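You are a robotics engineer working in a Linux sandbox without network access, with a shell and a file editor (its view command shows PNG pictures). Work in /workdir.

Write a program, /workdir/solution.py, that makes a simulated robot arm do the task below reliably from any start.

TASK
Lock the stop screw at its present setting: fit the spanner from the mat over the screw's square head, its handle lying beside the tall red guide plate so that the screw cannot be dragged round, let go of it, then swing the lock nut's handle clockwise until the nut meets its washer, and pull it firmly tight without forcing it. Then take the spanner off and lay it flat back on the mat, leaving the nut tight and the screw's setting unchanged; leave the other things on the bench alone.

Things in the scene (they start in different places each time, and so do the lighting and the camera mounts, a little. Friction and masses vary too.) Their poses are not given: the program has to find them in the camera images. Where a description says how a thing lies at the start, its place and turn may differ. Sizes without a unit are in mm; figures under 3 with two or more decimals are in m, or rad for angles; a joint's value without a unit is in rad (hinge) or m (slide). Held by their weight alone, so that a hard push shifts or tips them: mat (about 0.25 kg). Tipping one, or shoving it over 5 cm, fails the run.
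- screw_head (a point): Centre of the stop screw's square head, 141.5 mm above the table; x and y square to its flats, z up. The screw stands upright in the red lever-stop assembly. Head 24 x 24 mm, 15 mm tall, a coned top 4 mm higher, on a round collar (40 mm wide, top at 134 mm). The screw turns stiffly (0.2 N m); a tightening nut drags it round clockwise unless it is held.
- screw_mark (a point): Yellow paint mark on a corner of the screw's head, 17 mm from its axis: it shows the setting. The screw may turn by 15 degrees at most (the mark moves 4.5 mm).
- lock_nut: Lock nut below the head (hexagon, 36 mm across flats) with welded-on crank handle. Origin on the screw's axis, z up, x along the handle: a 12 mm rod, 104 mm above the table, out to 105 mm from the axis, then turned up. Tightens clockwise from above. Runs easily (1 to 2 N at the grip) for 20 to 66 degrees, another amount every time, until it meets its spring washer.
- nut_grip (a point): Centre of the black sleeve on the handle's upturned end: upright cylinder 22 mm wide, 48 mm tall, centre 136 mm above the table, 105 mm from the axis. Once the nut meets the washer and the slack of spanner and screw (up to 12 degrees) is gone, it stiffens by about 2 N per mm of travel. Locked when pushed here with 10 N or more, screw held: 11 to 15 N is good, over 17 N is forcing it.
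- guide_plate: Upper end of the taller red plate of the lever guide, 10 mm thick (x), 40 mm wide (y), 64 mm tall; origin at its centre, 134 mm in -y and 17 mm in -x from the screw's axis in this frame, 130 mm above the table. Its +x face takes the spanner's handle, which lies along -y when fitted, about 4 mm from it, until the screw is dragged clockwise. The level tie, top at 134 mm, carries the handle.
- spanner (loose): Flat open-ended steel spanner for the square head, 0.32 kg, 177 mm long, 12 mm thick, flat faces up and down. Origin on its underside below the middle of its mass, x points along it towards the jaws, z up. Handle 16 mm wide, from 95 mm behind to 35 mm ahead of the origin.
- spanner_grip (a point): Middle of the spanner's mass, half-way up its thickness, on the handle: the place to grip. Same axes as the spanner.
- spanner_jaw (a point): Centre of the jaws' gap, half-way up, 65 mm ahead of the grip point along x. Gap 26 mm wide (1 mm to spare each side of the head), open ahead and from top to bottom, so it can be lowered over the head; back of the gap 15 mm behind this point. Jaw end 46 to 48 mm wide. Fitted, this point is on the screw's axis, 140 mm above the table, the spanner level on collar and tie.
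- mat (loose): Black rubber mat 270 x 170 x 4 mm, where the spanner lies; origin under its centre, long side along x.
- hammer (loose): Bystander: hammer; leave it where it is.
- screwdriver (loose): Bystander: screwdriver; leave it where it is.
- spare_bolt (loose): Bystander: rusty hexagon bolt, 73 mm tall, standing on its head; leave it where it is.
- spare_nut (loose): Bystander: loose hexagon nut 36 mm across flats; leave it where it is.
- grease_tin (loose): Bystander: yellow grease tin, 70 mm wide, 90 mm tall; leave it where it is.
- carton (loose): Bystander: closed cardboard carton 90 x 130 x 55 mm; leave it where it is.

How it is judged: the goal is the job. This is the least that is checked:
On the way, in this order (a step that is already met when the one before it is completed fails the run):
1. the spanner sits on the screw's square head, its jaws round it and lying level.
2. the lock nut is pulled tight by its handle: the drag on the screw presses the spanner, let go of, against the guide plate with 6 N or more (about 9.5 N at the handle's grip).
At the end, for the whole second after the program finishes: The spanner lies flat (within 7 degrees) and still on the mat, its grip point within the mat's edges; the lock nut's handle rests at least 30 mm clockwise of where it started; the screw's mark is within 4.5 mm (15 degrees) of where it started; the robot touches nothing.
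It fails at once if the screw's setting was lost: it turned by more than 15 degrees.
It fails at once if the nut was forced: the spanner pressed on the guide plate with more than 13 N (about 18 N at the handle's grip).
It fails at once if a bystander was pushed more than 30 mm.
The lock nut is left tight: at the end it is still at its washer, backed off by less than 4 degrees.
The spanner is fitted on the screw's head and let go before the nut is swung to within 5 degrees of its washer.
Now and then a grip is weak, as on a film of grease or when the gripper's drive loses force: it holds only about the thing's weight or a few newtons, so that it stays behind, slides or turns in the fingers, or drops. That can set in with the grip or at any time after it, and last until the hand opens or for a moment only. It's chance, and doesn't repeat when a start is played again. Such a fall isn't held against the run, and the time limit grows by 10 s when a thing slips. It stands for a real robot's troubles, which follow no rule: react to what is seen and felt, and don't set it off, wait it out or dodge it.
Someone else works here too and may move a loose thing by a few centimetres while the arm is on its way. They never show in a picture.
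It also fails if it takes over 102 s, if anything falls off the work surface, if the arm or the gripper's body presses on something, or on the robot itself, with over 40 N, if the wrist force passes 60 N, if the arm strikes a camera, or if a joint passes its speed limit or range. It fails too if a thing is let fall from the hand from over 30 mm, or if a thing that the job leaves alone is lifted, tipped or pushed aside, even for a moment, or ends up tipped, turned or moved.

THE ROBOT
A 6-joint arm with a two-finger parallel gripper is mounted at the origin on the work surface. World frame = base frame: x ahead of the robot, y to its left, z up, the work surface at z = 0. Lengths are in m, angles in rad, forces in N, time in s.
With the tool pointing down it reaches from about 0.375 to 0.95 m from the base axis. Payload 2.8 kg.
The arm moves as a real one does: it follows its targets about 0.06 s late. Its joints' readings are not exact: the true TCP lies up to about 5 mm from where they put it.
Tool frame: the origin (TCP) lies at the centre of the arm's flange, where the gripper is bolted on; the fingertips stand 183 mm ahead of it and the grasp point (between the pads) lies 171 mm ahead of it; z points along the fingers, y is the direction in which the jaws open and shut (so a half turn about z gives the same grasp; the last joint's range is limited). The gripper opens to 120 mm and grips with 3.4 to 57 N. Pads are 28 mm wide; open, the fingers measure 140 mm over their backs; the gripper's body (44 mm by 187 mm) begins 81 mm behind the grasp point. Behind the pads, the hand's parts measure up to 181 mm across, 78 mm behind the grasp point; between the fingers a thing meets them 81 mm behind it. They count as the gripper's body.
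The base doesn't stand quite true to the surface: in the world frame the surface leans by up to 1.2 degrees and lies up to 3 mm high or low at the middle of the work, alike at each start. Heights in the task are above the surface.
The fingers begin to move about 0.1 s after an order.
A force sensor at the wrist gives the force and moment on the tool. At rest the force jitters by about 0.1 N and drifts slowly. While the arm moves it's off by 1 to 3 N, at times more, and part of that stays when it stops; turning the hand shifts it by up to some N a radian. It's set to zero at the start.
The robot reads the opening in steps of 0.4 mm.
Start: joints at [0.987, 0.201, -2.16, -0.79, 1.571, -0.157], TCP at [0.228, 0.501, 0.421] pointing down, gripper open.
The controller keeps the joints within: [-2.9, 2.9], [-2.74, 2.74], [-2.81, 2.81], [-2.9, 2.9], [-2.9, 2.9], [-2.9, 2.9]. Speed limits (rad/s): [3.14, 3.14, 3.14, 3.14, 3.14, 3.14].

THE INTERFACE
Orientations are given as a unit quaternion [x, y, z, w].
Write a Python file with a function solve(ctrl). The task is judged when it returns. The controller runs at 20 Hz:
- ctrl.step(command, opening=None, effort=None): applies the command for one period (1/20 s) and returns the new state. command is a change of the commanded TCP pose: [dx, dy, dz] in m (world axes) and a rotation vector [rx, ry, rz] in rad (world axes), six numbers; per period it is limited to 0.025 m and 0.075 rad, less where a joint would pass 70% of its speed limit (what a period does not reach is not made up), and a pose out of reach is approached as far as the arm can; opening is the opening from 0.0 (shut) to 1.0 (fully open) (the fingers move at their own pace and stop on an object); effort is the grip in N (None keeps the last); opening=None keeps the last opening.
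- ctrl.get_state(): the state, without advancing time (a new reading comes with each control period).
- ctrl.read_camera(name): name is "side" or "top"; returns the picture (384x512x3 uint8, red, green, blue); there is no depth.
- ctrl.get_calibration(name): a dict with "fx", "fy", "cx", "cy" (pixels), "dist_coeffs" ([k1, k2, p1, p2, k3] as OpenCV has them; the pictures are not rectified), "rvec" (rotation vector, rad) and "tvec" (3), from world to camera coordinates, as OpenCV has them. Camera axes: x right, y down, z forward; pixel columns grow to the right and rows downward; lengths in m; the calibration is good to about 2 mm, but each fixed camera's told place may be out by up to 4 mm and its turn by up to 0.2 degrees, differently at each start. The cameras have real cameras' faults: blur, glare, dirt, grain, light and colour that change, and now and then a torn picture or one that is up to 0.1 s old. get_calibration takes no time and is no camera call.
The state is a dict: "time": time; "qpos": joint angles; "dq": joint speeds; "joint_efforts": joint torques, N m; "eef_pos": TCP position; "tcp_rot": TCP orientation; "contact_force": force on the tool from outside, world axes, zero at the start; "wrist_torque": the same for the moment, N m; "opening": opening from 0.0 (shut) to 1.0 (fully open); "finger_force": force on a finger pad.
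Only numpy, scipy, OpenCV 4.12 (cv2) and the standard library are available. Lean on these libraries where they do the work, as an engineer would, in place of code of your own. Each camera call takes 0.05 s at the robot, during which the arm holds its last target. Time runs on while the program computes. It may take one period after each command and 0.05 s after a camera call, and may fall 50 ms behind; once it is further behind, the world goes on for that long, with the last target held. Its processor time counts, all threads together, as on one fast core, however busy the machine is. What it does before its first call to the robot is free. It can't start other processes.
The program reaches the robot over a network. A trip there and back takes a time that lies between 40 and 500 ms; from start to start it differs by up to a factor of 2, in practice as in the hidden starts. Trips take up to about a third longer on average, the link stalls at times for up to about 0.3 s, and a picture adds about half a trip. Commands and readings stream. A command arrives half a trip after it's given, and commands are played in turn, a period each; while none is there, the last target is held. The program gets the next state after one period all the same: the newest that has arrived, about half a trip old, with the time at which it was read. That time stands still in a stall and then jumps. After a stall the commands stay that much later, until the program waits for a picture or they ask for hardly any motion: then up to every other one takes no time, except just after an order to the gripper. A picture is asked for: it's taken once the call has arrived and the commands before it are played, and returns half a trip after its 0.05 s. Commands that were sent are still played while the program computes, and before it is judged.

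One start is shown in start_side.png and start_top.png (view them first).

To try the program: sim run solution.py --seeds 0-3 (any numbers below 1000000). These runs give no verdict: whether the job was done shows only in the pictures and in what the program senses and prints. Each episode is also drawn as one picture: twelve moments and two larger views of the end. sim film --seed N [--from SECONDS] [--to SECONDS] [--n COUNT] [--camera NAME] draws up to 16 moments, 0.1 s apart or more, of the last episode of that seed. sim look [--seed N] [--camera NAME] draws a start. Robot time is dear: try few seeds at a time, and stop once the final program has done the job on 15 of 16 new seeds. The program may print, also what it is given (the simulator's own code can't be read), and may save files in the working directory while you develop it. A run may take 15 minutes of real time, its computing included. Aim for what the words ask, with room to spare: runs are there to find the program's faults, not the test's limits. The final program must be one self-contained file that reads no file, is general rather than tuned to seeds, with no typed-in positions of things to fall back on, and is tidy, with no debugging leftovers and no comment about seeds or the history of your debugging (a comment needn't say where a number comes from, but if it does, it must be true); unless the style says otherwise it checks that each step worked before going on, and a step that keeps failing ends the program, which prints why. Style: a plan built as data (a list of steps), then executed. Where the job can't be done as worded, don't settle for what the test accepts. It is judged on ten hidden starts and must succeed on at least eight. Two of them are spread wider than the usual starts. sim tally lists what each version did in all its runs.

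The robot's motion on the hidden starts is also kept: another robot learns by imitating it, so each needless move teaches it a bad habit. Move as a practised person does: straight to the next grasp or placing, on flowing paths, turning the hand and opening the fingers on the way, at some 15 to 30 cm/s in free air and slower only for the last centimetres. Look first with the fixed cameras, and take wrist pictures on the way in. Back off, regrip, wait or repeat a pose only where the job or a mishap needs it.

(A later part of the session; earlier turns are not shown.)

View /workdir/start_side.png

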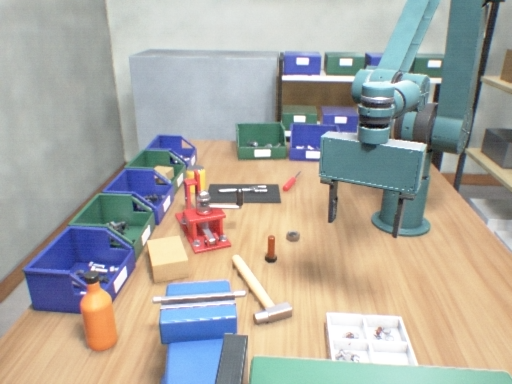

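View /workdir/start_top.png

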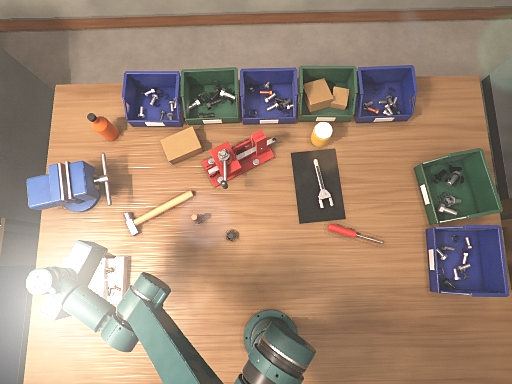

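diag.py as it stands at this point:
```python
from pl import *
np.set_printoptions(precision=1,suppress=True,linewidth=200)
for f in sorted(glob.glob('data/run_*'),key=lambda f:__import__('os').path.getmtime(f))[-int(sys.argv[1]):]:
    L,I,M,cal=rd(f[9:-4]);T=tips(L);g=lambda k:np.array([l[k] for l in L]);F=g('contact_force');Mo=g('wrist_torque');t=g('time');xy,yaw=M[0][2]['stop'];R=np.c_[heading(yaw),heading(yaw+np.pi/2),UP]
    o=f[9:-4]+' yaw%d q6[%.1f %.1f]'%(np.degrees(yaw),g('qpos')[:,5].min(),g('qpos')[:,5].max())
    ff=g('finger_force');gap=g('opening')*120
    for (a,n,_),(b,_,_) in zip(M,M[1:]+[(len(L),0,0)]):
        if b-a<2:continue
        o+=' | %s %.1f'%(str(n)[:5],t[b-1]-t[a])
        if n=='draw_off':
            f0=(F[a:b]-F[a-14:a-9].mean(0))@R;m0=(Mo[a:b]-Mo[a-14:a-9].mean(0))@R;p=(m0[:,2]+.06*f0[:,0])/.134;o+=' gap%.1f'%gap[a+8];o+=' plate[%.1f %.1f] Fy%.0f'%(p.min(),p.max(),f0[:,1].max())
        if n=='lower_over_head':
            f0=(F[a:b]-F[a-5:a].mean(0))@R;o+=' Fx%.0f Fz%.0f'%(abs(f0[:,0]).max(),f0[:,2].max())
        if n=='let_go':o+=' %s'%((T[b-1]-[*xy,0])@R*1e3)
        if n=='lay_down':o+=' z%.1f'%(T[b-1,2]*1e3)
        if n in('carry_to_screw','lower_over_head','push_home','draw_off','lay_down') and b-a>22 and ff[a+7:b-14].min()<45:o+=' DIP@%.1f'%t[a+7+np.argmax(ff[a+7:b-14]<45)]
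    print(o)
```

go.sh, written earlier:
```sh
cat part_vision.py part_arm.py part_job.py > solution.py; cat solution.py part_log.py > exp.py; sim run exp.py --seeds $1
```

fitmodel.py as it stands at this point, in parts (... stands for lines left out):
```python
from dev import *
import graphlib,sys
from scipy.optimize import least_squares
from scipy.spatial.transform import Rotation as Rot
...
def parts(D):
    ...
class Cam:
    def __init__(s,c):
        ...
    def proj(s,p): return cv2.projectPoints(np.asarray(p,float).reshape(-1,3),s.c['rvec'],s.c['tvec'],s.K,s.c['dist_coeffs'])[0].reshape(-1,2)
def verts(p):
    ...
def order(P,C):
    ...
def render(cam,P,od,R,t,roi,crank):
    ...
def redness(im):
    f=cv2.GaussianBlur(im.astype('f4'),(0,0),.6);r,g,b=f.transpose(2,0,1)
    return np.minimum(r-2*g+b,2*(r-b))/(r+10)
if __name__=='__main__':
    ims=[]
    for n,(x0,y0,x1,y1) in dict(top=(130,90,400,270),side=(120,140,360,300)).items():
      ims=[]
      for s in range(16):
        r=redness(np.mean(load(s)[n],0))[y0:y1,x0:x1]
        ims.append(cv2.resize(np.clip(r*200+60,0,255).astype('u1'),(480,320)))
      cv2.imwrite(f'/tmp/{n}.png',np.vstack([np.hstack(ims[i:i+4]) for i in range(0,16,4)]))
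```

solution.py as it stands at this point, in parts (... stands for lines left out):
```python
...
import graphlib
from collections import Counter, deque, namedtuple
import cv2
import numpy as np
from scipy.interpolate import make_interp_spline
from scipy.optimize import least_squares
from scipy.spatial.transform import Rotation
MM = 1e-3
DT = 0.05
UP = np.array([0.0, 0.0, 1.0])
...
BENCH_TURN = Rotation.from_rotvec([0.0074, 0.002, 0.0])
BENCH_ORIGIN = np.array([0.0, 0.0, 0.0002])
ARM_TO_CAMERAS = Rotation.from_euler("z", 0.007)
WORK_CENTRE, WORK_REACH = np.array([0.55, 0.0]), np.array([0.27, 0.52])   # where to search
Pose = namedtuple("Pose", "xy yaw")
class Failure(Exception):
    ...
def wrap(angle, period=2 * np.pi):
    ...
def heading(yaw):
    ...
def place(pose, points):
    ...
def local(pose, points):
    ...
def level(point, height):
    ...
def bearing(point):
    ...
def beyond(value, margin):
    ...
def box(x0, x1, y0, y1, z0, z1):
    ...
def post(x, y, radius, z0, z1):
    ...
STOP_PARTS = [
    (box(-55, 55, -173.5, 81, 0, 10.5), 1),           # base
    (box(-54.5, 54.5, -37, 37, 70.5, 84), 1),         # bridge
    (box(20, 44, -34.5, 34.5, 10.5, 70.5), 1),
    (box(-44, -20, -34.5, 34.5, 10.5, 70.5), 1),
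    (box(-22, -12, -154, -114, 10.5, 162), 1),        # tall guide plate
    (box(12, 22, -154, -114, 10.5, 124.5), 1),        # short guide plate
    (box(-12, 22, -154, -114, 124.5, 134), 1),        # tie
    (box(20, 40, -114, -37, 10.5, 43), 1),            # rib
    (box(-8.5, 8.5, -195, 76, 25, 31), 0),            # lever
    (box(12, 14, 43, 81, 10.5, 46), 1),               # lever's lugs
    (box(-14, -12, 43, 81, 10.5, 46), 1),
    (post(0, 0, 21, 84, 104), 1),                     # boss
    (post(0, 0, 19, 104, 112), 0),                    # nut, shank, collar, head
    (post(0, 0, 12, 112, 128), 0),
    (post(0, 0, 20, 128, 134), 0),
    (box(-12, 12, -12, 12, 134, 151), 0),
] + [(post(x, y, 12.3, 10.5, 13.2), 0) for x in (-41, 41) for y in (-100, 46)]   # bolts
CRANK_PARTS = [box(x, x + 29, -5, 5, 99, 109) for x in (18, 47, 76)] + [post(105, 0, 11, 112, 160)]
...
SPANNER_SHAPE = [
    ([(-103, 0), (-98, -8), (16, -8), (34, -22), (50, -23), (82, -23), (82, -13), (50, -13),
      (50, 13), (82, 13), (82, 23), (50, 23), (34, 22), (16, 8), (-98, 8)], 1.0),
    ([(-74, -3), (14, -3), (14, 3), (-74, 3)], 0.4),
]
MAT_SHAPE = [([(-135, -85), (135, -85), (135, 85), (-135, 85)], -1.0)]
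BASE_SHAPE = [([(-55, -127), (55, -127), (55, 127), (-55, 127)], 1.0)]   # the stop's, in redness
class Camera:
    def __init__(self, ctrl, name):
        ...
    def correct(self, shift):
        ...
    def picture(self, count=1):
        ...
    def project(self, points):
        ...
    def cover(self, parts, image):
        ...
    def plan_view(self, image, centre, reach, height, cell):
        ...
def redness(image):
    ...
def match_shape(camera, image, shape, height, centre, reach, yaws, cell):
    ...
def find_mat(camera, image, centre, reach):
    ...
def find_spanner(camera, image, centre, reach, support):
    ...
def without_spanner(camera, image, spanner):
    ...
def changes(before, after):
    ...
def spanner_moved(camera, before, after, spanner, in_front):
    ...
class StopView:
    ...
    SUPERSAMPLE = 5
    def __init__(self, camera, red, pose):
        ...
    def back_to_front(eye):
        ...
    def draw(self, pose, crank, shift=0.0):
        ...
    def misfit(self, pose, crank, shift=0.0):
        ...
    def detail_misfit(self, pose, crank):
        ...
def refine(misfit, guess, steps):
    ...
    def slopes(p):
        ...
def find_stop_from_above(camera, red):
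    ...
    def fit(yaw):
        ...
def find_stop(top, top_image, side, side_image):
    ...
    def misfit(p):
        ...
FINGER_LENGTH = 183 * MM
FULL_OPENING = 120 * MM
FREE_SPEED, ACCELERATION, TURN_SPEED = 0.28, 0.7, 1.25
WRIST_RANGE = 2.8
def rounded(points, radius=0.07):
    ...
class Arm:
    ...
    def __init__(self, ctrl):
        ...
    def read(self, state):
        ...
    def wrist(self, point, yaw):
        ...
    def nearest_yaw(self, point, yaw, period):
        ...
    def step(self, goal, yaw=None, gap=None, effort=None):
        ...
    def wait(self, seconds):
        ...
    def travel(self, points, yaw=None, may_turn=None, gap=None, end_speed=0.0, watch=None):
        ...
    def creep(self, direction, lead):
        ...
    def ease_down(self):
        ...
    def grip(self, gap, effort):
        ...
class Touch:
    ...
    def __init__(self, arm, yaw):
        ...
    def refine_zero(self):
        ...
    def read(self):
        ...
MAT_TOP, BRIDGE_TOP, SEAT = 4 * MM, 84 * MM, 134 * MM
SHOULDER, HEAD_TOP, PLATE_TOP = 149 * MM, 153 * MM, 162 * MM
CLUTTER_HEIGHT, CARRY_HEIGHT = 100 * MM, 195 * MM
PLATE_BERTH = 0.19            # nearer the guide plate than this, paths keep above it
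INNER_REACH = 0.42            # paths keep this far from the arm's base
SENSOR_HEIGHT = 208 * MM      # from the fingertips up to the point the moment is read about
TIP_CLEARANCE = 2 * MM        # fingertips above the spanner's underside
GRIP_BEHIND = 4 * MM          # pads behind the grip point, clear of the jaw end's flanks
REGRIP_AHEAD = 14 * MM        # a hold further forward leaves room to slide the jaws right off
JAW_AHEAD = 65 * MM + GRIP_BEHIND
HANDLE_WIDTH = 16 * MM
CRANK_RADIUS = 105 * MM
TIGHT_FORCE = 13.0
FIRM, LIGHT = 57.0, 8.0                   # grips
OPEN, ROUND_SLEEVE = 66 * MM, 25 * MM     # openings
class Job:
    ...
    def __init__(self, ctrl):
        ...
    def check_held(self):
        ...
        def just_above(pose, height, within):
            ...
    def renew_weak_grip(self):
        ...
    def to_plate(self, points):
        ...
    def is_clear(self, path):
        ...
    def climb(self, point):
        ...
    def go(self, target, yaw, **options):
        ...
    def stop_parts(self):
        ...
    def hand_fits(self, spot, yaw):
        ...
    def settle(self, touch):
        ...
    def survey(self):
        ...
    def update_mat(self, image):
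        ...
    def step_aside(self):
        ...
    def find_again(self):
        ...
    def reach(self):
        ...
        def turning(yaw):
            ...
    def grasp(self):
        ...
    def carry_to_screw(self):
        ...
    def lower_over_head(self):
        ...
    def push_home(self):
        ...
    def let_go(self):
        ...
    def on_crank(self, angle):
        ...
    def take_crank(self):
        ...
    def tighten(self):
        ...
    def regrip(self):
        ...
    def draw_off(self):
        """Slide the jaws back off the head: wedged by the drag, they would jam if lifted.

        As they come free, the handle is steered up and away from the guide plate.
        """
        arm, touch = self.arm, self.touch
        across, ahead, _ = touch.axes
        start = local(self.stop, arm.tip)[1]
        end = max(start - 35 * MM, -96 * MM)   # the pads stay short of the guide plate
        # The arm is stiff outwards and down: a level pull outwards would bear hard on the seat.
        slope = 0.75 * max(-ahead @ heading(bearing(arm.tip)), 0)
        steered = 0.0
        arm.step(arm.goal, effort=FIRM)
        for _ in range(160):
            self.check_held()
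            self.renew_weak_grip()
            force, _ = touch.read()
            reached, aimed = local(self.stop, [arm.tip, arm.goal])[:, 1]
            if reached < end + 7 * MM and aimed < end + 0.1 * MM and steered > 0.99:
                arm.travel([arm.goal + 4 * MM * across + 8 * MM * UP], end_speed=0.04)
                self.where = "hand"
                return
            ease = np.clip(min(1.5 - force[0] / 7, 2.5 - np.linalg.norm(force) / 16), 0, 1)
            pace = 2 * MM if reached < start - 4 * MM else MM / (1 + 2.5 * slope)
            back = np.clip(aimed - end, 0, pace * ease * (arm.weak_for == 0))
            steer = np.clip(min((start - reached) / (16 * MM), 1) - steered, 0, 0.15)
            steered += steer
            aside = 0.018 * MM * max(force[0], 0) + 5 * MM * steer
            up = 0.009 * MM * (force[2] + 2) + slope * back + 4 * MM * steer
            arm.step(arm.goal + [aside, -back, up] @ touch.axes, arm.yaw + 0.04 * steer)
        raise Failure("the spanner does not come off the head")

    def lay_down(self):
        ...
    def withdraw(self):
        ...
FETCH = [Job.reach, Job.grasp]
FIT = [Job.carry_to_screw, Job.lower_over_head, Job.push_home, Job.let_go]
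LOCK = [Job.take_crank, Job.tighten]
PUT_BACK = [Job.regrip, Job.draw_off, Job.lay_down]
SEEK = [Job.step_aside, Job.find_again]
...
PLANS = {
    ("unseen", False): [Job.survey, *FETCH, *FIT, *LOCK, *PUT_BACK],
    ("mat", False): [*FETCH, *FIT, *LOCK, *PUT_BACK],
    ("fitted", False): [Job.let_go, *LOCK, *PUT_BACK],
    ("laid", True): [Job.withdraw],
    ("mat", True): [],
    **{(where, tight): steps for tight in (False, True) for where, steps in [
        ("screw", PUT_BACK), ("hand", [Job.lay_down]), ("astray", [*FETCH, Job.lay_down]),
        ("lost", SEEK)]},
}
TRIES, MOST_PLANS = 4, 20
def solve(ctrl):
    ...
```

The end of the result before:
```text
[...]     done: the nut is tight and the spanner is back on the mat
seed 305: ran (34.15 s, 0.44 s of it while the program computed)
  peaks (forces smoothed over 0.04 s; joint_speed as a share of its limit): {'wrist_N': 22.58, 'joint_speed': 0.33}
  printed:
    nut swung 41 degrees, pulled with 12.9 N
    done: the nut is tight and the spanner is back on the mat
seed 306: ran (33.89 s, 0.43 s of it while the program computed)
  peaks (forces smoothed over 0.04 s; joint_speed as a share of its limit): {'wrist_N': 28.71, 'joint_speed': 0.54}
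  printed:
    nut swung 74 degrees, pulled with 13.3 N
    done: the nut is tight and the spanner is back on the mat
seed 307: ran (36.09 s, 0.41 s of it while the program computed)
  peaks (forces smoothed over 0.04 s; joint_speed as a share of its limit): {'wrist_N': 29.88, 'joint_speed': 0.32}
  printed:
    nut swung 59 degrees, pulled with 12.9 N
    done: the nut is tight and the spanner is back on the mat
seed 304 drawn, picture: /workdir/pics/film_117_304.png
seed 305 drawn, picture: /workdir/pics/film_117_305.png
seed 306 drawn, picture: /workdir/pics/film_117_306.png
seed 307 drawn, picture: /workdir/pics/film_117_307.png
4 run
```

```bash
cd /workdir && bash go.sh 303; python3 diag.py 1; cat pl.py
```

View /workdir/pics/film_113_303.png

```text
seed 303: ran (33.22 s, 0.42 s of it while the program computed)
  peaks (forces smoothed over 0.04 s; joint_speed as a share of its limit): {'wrist_N': 22.21, 'joint_speed': 0.3}
  printed:
    KEY 43796_26835
    spanner 0.87 [ 409.25 -330.75] 345 0.004
    nut swung 53 degrees, pulled with 12.8 N
    done: the nut is tight and the spanner is back on the mat
seed 303 drawn, picture: /workdir/pics/film_118_303.png
1 run
43796_26835 yaw-37 q6[-1.6 -0.2] | reach 3.9 | grasp 2.4 | carry 2.4 | lower 3.7 Fx4 Fz8 | push_ 0.8 | let_g 0.4 [ -1.9 -64.2 137. ] | take_ 1.9 | tight 4.1 | regri 2.4 | draw_ 2.5 gap15.7 plate[-4.5 5.1] Fy20 | lay_d 4.1 z6.2 | withd 0.6
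import pickle,sys,glob;from plot import *
from part_vision import *
def rd(k):
    f=open(sorted(glob.glob(f'/workdir/data/run_{k}*.pkl'))[-1],'rb');L=[];I=[];M=[]
    while 1:
        try:r=pickle.load(f)
        except EOFError:break
        if r[0]=='s':L.append(r[1])
        elif r[0]=='i':I.append((len(L),*r[1:]))
        elif r[0]=='m':M.append((len(L),*r[1:]))
        else:cal=r[1]
    return L,I,M,cal
def tips(L):
    g=lambda k:np.array([l[k] for l in L])
    return BENCH_TURN.inv().apply(g('eef_pos')+Rotation.from_quat(g('tcp_rot')).apply([0,0,.183])-BENCH_ORIGIN)
if __name__=='__main__':
    L,I,M,cal=rd(sys.argv[1]);t0,t1=map(float,sys.argv[2:4]);xy,yaw=M[0][2]['stop']
    print([(round(L[min(i,len(L)-1)]['time'],1),m) for i,m,_ in M])
    L=[l for l in L if t0<=l['time']<=t1];g=lambda k:np.array([l[k] for l in L]);tip=tips(L)
    R=np.c_[heading(yaw),heading(yaw+np.pi/2),UP];o=tip[-1]
    plot(g('time'),[('tip xy, goal',np.c_[((tip-o)@R)[:,:2],((g('goal')-o)@R)[:,:2]]*1e3),('z',np.c_[tip[:,2],g('goal')[:,2]]*1e3),('F',(g('contact_force')@R).clip(-25,25)),('M',(g('wrist_torque')@R).clip(-3,3)),('gap,ff',np.c_[g('opening')*120,g('finger_force')])],sys.argv[4] if len(sys.argv)>4 else '/tmp/a.png')
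```

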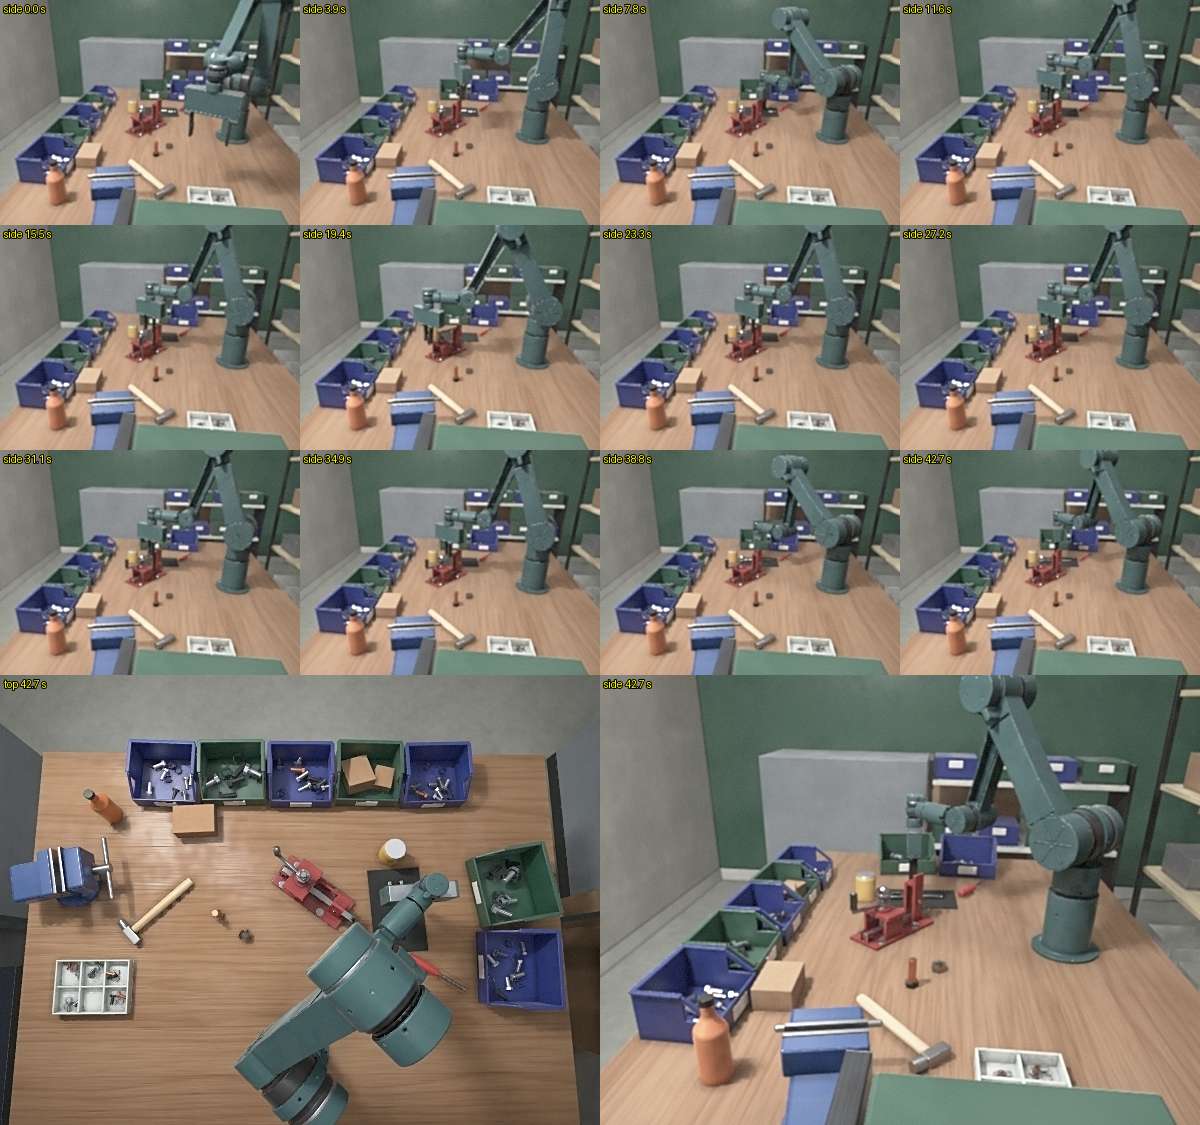

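```bash
cd /workdir && python3 - <<'EOF'
import cv2,numpy as np
im=cv2.imread('pics/film_113_303.png');out=[]
for i in(4,6,7,8,9):
    r,c=divmod(i,4);t=im[r*225:(r+1)*225,c*300:(c+1)*300][55:145,120:190]
    out.append(cv2.resize(t,None,fx=5,fy=5,interpolation=cv2.INTER_CUBIC))
o=np.hstack(out)
for y in range(0,450,50):o[y,::6]=(0,255,255)
for x in range(0,1750,50):o[::6,x]=(0,255,255)
cv2.imwrite('/tmp/b.png',o)
EOF
python3 pl.py 43796_ 23 29 /tmp/a.png
```

View /tmp/b.png

View /tmp/a.png

```text
[(1.7, 'reach'), (5.9, 'grasp'), (8.4, 'carry_to_screw'), (10.9, 'lower_over_head'), (14.7, 'push_home'), (15.5, 'let_go'), (16.0, 'take_crank'), (18.0, 'tighten'), (22.1, 'regrip'), (24.5, 'draw_off'), (27.0, 'lay_down'), (31.2, 'withdraw')]
```

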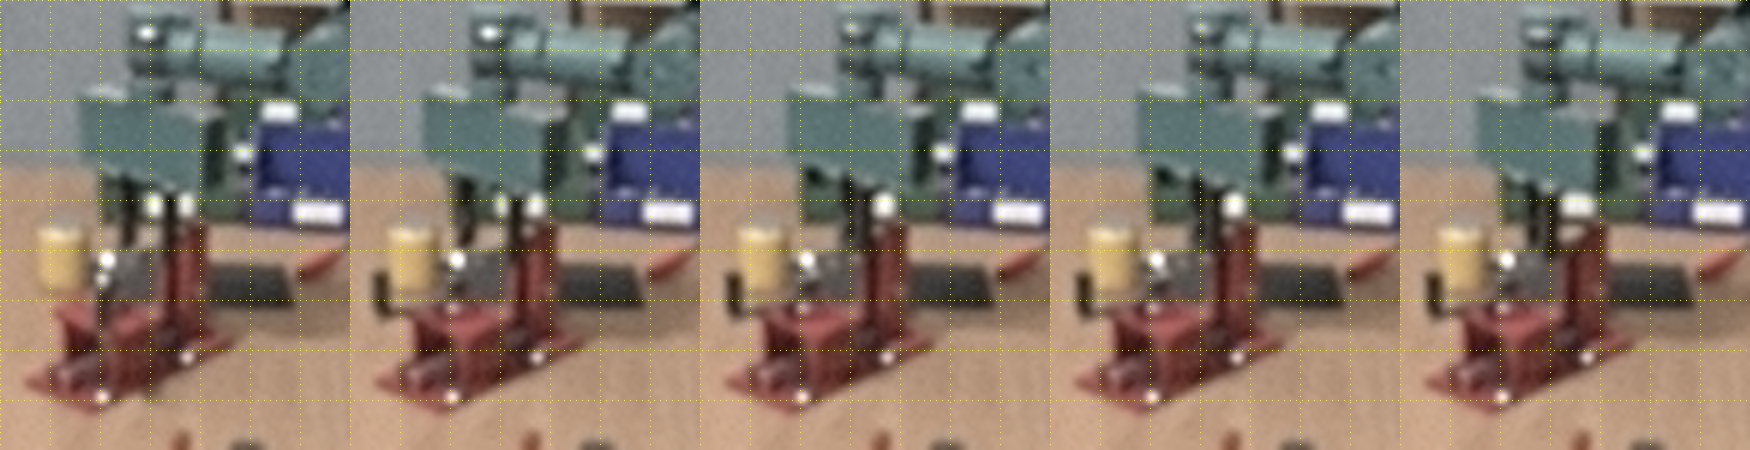

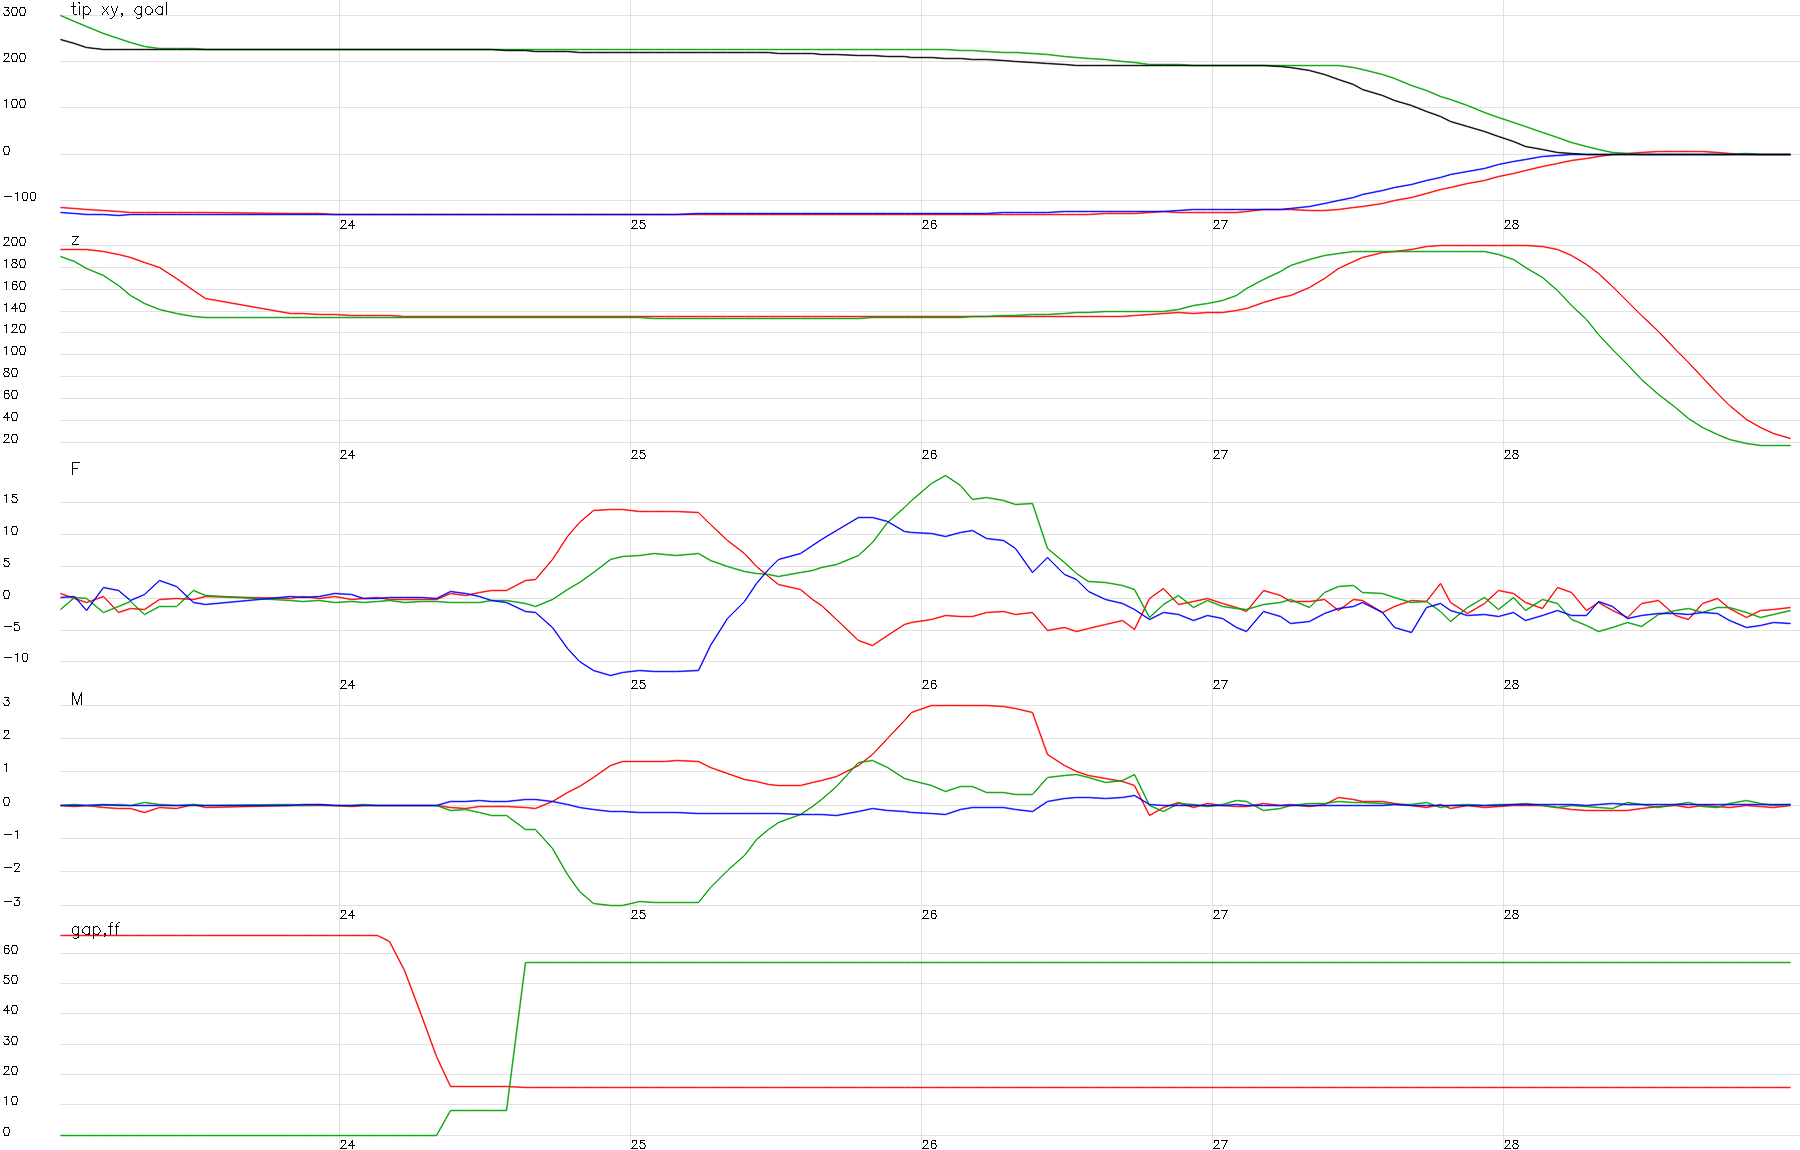

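```bash
cd /workdir && python3 - <<'EOF'
from pl import *
out=[]
for f in sorted(glob.glob('data/run_*.pkl'),key=lambda f:f.split('_')[-1]):
    k=f[9:-4]
    if int(k.split('_')[1])<25290:continue
    L,I,M,cal=rd(k)
    for (i,m,v),(j,_,_) in zip(M,M[1:]):
        if m=='draw_off':
            st=Pose(*v['stop']);y=local(st,np.array([l['goal'] for l in L[i:j]]))[:,1]
            z=np.array([l['goal'][2] for l in L[i:j]])
            out.append((j-i,int(np.sum(y<y.min()+1e-4))))
print(out)
EOF
```

```text
[(59, 7), (38, 8), (80, 29), (37, 10), (39, 9), (56, 21), (61, 18), (53, 20), (37, 9), (30, 8), (40, 13), (65, 18), (37, 9), (44, 10), (42, 14), (38, 9), (39, 6), (64, 33), (37, 6), (75, 30), (35, 7), (35, 6), (31, 8), (42, 11), (67, 11), (66, 13), (32, 6), (50, 9)]
```

```bash
cd /workdir && python3 - <<'EOF'
def sub(path, old, new):
    s=open(path).read(); assert s.count(old)==1,(path,old,s.count(old)); open(path,'w').write(s.replace(old,new))
sub('part_job.py','''        steered = 0.0
''','''        steered, at_end_for = 0.0, 0
''')
sub('part_job.py','''            if reached < end + 7 * MM and aimed < end + 0.1 * MM and steered > 0.99:
                arm.travel([arm.goal + 4 * MM * across + 8 * MM * UP], end_speed=0.04)
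                self.where = "hand"
                return
''','''            at_end_for += aimed < end + 0.1 * MM
            if at_end_for and reached < end + 7 * MM and steered > 0.99:
                arm.travel([arm.goal + 4 * MM * across + 8 * MM * UP], end_speed=0.04)
                self.where = "hand"
                return
            if at_end_for > 40:
                break
''')
EOF
cat part_vision.py part_arm.py part_job.py > solution.py; md5sum solution.py; sim run solution.py --seeds 400-403
```

```bash
cd /workdir && sim run solution.py --seeds 404-407
```

```text
2e23779f9962015f8d995b67feb6c6b7  solution.py
seed 400: ran (32.09 s, 0.4 s of it while the program computed)
  peaks (forces smoothed over 0.04 s; joint_speed as a share of its limit): {'wrist_N': 26.81, 'joint_speed': 0.5}
  printed:
    nut swung 64 degrees, pulled with 12.9 N
    the grip is weak: taking a fresh hold
    done: the nut is tight and the spanner is back on the mat
seed 401: ran (32.06 s, 0.43 s of it while the program computed)
  peaks (forces smoothed over 0.04 s; joint_speed as a share of its limit): {'wrist_N': 22.62, 'joint_speed': 0.45}
  printed:
    nut swung 40 degrees, pulled with 12.8 N
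    the grip is weak: taking a fresh hold
    done: the nut is tight and the spanner is back on the mat
seed 402: ran (31.47 s, 0.42 s of it while the program computed)
  peaks (forces smoothed over 0.04 s; joint_speed as a share of its limit): {'wrist_N': 22.93, 'joint_speed': 0.34}
  printed:
    nut swung 45 degrees, pulled with 13.3 N
    done: the nut is tight and the spanner is back on the mat
seed 403: ran (35.54 s, 0.4 s of it while the program computed)
  peaks (forces smoothed over 0.04 s; joint_speed as a share of its limit): {'wrist_N': 20.03, 'joint_speed': 0.35}
  printed:
    nut swung 45 degrees, pulled with 13.5 N
    done: the nut is tight and the spanner is back on the mat
seed 400 drawn, picture: /workdir/pics/film_122_400.png
seed 401 drawn, picture: /workdir/pics/film_122_401.png
seed 402 drawn, picture: /workdir/pics/film_122_402.png
seed 403 drawn, picture: /workdir/pics/film_122_403.png
4 run
```

```text
seed 404: ran (34.78 s, 0.48 s of it while the program computed)
  peaks (forces smoothed over 0.04 s; joint_speed as a share of its limit): {'wrist_N': 36.04, 'joint_speed': 0.5}
  printed:
    nut swung 81 degrees, pulled with 12.7 N
    done: the nut is tight and the spanner is back on the mat
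seed 405: ran (34.11 s, 0.47 s of it while the program computed)
  peaks (forces smoothed over 0.04 s; joint_speed as a share of its limit): {'wrist_N': 28.39, 'joint_speed': 0.54}
  printed:
    nut swung 64 degrees, pulled with 12.8 N
    done: the nut is tight and the spanner is back on the mat
seed 406: ran (35.83 s, 0.47 s of it while the program computed)
  peaks (forces smoothed over 0.04 s; joint_speed as a share of its limit): {'wrist_N': 20.76, 'joint_speed': 0.53}
  printed:
    nut swung 54 degrees, pulled with 12.7 N
    done: the nut is tight and the spanner is back on the mat
seed 407: ran (33.52 s, 0.47 s of it while the program computed)
  peaks (forces smoothed over 0.04 s; joint_speed as a share of its limit): {'wrist_N': 24.22, 'joint_speed': 0.37}
  printed:
    nut swung 50 degrees, pulled with 13.2 N
    done: the nut is tight and the spanner is back on the mat
seed 404 drawn, picture: /workdir/pics/film_126_404.png
seed 405 drawn, picture: /workdir/pics/film_126_405.png
seed 406 drawn, picture: /workdir/pics/film_126_406.png
seed 407 drawn, picture: /workdir/pics/film_126_407.png
4 run
```

```bash
cd /workdir && sim run solution.py --seeds 408-411
```

```bash
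cd /workdir && sim run solution.py --seeds 412-415
```

```text
seed 408: ran (38.48 s, 0.46 s of it while the program computed)
  peaks (forces smoothed over 0.04 s; joint_speed as a share of its limit): {'wrist_N': 23.94, 'joint_speed': 0.47}
  printed:
    nut swung 80 degrees, pulled with 12.9 N
    done: the nut is tight and the spanner is back on the mat
seed 409: ran (40.97 s, 0.44 s of it while the program computed)
  peaks (forces smoothed over 0.04 s; joint_speed as a share of its limit): {'wrist_N': 27.27, 'joint_speed': 0.32}
  printed:
    nut swung 62 degrees, pulled with 12.8 N
    draw_off: the spanner does not come off the head
    done: the nut is tight and the spanner is back on the mat
seed 410: ran (38.17 s, 0.46 s of it while the program computed)
  peaks (forces smoothed over 0.04 s; joint_speed as a share of its limit): {'wrist_N': 19.13, 'joint_speed': 0.46}
  printed:
    nut swung 76 degrees, pulled with 12.6 N
    done: the nut is tight and the spanner is back on the mat
seed 411: ran (34.49 s, 0.42 s of it while the program computed)
  peaks (forces smoothed over 0.04 s; joint_speed as a share of its limit): {'wrist_N': 19.35, 'joint_speed': 0.34}
  printed:
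    nut swung 51 degrees, pulled with 12.9 N
    done: the nut is tight and the spanner is back on the mat
seed 408 drawn, picture: /workdir/pics/film_130_408.png
seed 409 drawn, picture: /workdir/pics/film_130_409.png
seed 410 drawn, picture: /workdir/pics/film_130_410.png
seed 411 drawn, picture: /workdir/pics/film_130_411.png
4 run
```

```text
seed 412: ran (35.2 s, 0.37 s of it while the program computed)
  peaks (forces smoothed over 0.04 s; joint_speed as a share of its limit): {'wrist_N': 19.25, 'joint_speed': 0.54}
  printed:
    nut swung 44 degrees, pulled with 12.8 N
    the grip is weak: taking a fresh hold
    done: the nut is tight and the spanner is back on the mat
seed 413: ran (34.15 s, 0.42 s of it while the program computed)
  peaks (forces smoothed over 0.04 s; joint_speed as a share of its limit): {'wrist_N': 34.05, 'joint_speed': 0.34}
  printed:
    nut swung 51 degrees, pulled with 12.8 N
    the grip is weak: taking a fresh hold
    done: the nut is tight and the spanner is back on the mat
seed 414: ran (34.29 s, 0.38 s of it while the program computed)
  peaks (forces smoothed over 0.04 s; joint_speed as a share of its limit): {'wrist_N': 29.5, 'joint_speed': 0.55}
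  printed:
    nut swung 49 degrees, pulled with 13.0 N
    done: the nut is tight and the spanner is back on the mat
seed 415: ran (36.63 s, 0.4 s of it while the program computed)
  peaks (forces smoothed over 0.04 s; joint_speed as a share of its limit): {'wrist_N': 27.04, 'joint_speed': 0.45}
  printed:
    nut swung 77 degrees, pulled with 12.3 N
    done: the nut is tight and the spanner is back on the mat
seed 412 drawn, picture: /workdir/pics/film_134_412.png
seed 413 drawn, picture: /workdir/pics/film_134_413.png
seed 414 drawn, picture: /workdir/pics/film_134_414.png
seed 415 drawn, picture: /workdir/pics/film_134_415.png
4 run
```

```bash
cd /workdir && python3 - <<'EOF'
import cv2,numpy as np,glob
a=[];b=[]
for s in range(400,416):
    im=cv2.imread(glob.glob(f'pics/film_*_{s}.png')[0])
    t=cv2.resize(im[675+165:675+320,600+150:600+420],None,fx=1.7,fy=1.7,interpolation=cv2.INTER_CUBIC);cv2.putText(t,str(s),(5,20),0,.7,(0,255,255),2);a.append(t)
    t=cv2.resize(im[675+110:675+330,130:500],None,fx=1.25,fy=1.25,interpolation=cv2.INTER_CUBIC);cv2.putText(t,str(s),(5,20),0,.7,(0,255,255),2);b.append(t)
for n,x in(('a',a),('b',b)):cv2.imwrite(f'/tmp/{n}.png',np.vstack([np.hstack(x[i:i+4]) for i in range(0,16,4)]))
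EOF
sim film --seed 409 --from 24 --to 36 --n 16 --camera side; sim tally | tail -8
```

View /tmp/a.png

View /tmp/b.png

```text
picture: /workdir/pics/part_3_409.png
version 13, inj.py: 5 runs, on seeds 3-5,7,10; peak wrist force 33 N, highest fall 8 mm, largest shift of a thing to be left alone 0 mm
version 14, exp.py: 8 runs, on seeds 21-28; peak wrist force 30 N, highest fall 0 mm, largest shift of a thing to be left alone 0 mm
version 15, exp.py: 4 runs, on seeds 12,24-25,27; peak wrist force 38 N, highest fall 0 mm, largest shift of a thing to be left alone 0 mm
version 16, inj.py: 2 runs, on seeds 3,10; peak wrist force 46 N, highest fall 34 mm, largest shift of a thing to be left alone 0 mm
version 17, solution.py: 8 runs, on seeds 100-107; peak wrist force 35 N, highest fall 0 mm, largest shift of a thing to be left alone 0 mm
version 18, solution.py: 9 runs, on seeds 105,300-307; peak wrist force 31 N, highest fall 1 mm, largest shift of a thing to be left alone 0 mm
version 19, exp.py: 1 runs, on seeds 303; peak wrist force 22 N, highest fall 0 mm, largest shift of a thing to be left alone 0 mm
version 20, solution.py as it stands: 16 runs, on seeds 400-415; peak wrist force 36 N, highest fall 1 mm, largest shift of a thing to be left alone 0 mm
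```

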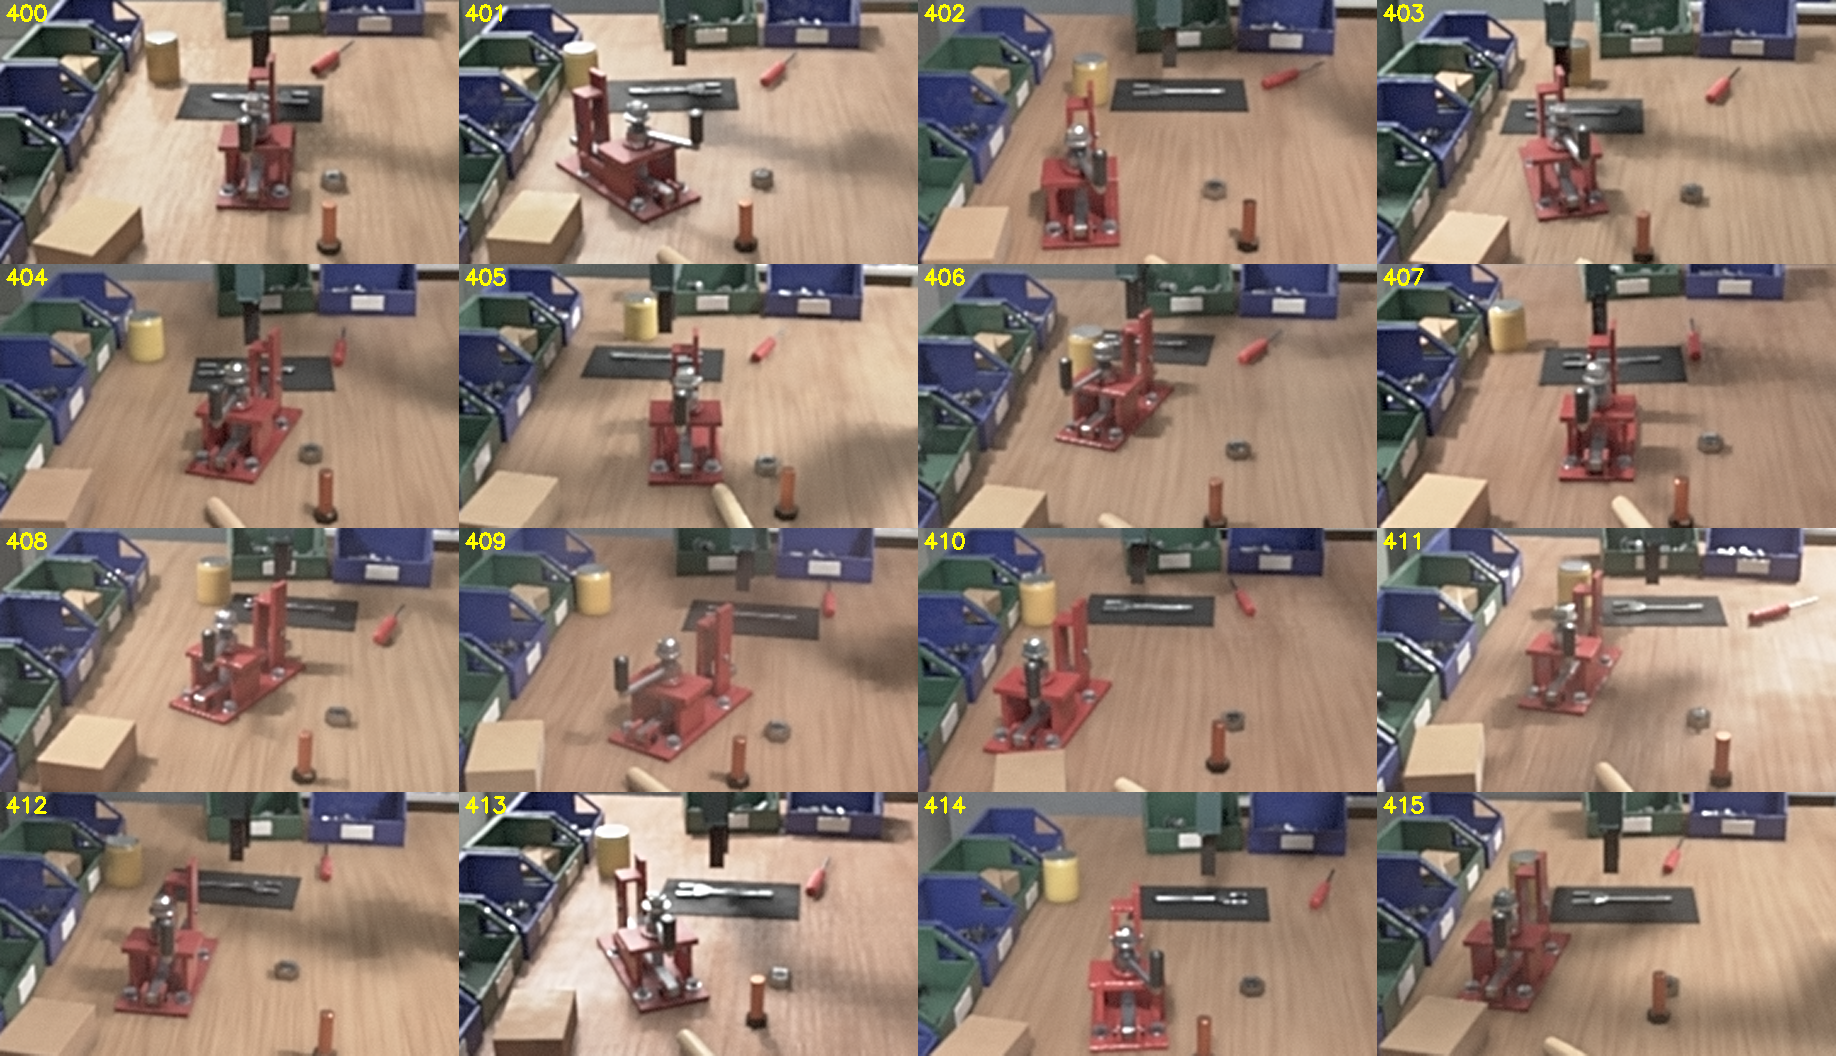

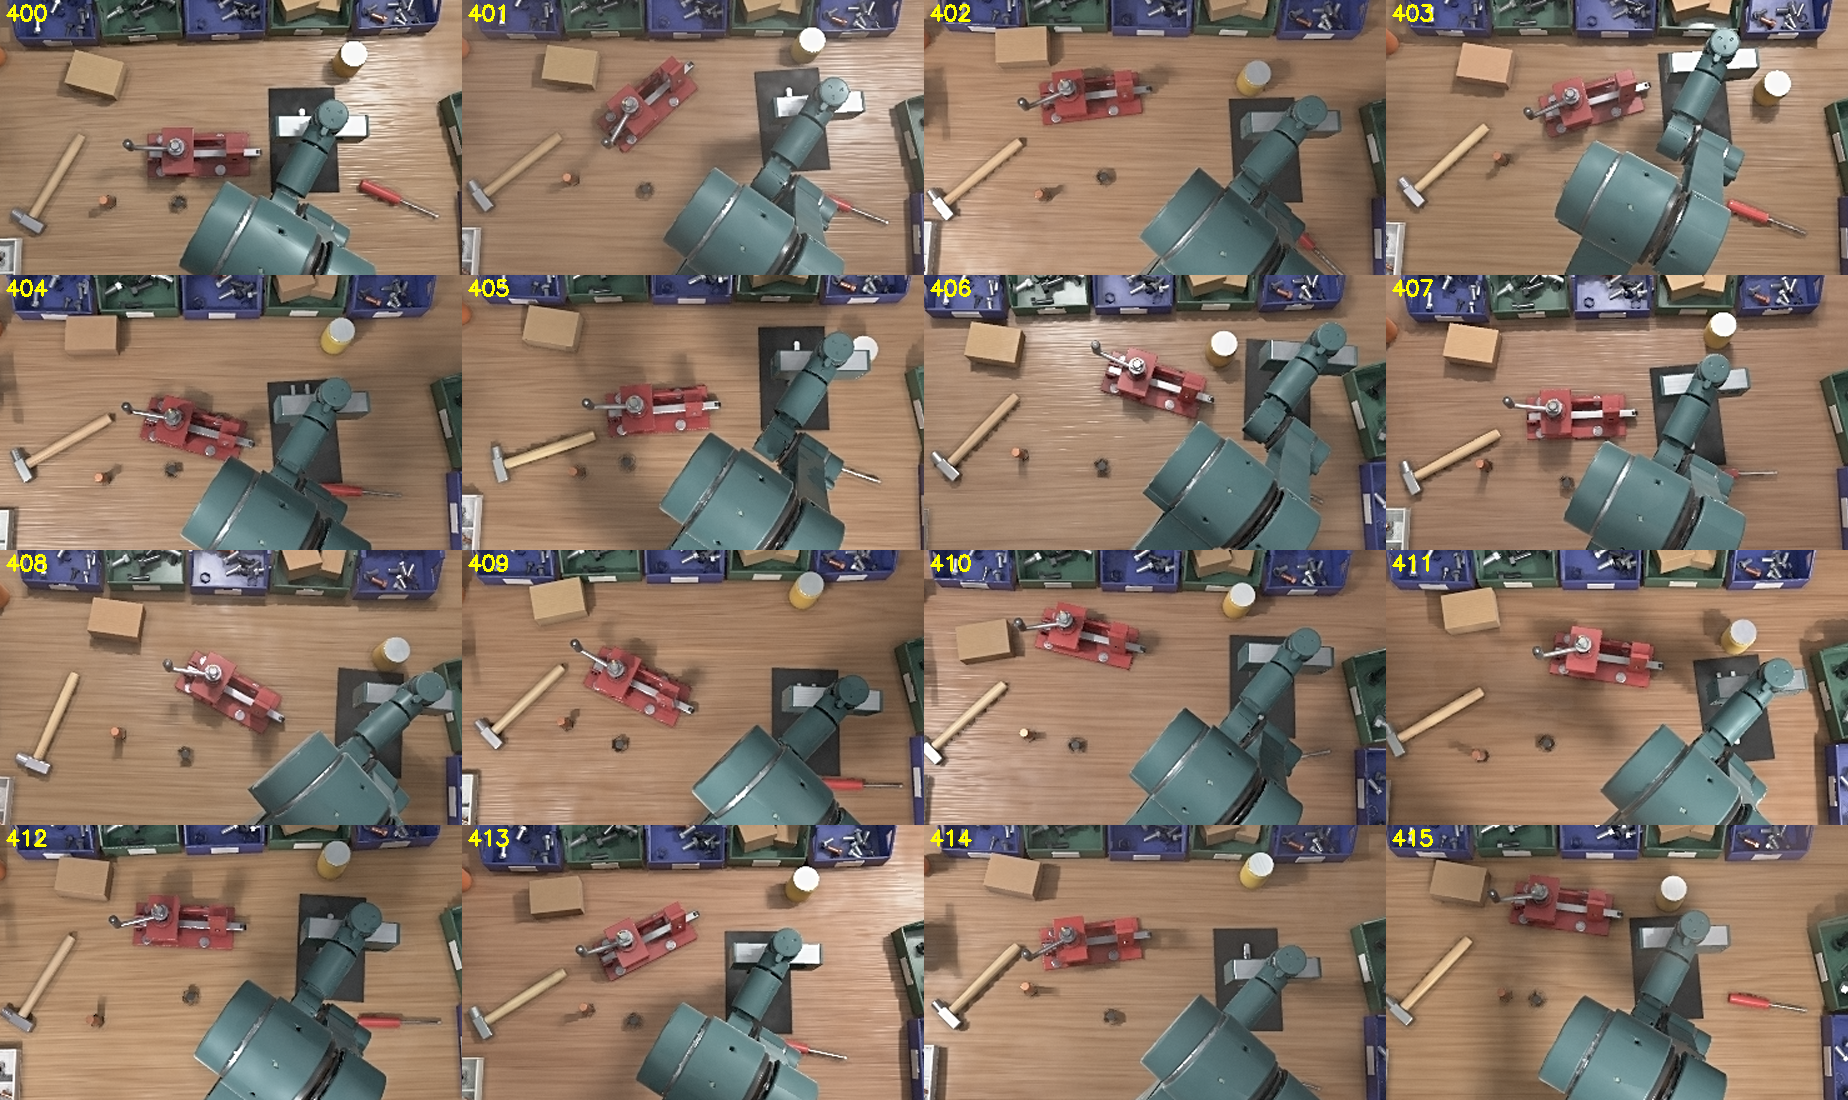

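View /workdir/pics/part_3_409.png

```bash
cd /workdir && md5sum solution.py; grep -nE "seed|debug|open\(|pickle|print\(" solution.py; awk 'length>100' solution.py | wc -l
```

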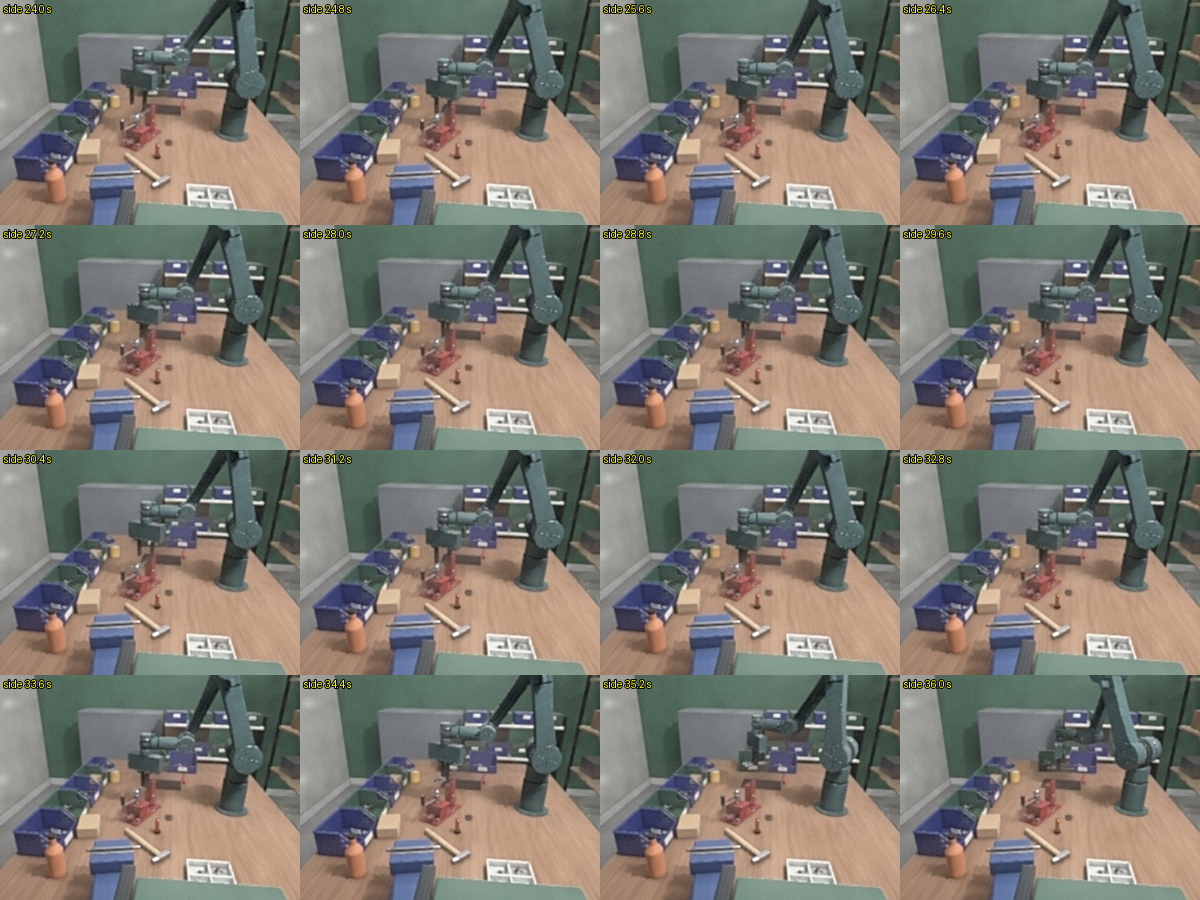

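```text
2e23779f9962015f8d995b67feb6c6b7  solution.py
546:            print("the grip is weak: taking a fresh hold")
843:        print(f"nut swung {np.degrees(swung):.0f} degrees, pulled with "
954:            print("done: the nut is tight and the spanner is back on the mat")
960:                print(f"{step.__name__}: {why}")
963:                    print(f"giving up: {step.__name__} has failed {TRIES} times")
966:    print("giving up: the job makes no progress")
0
```

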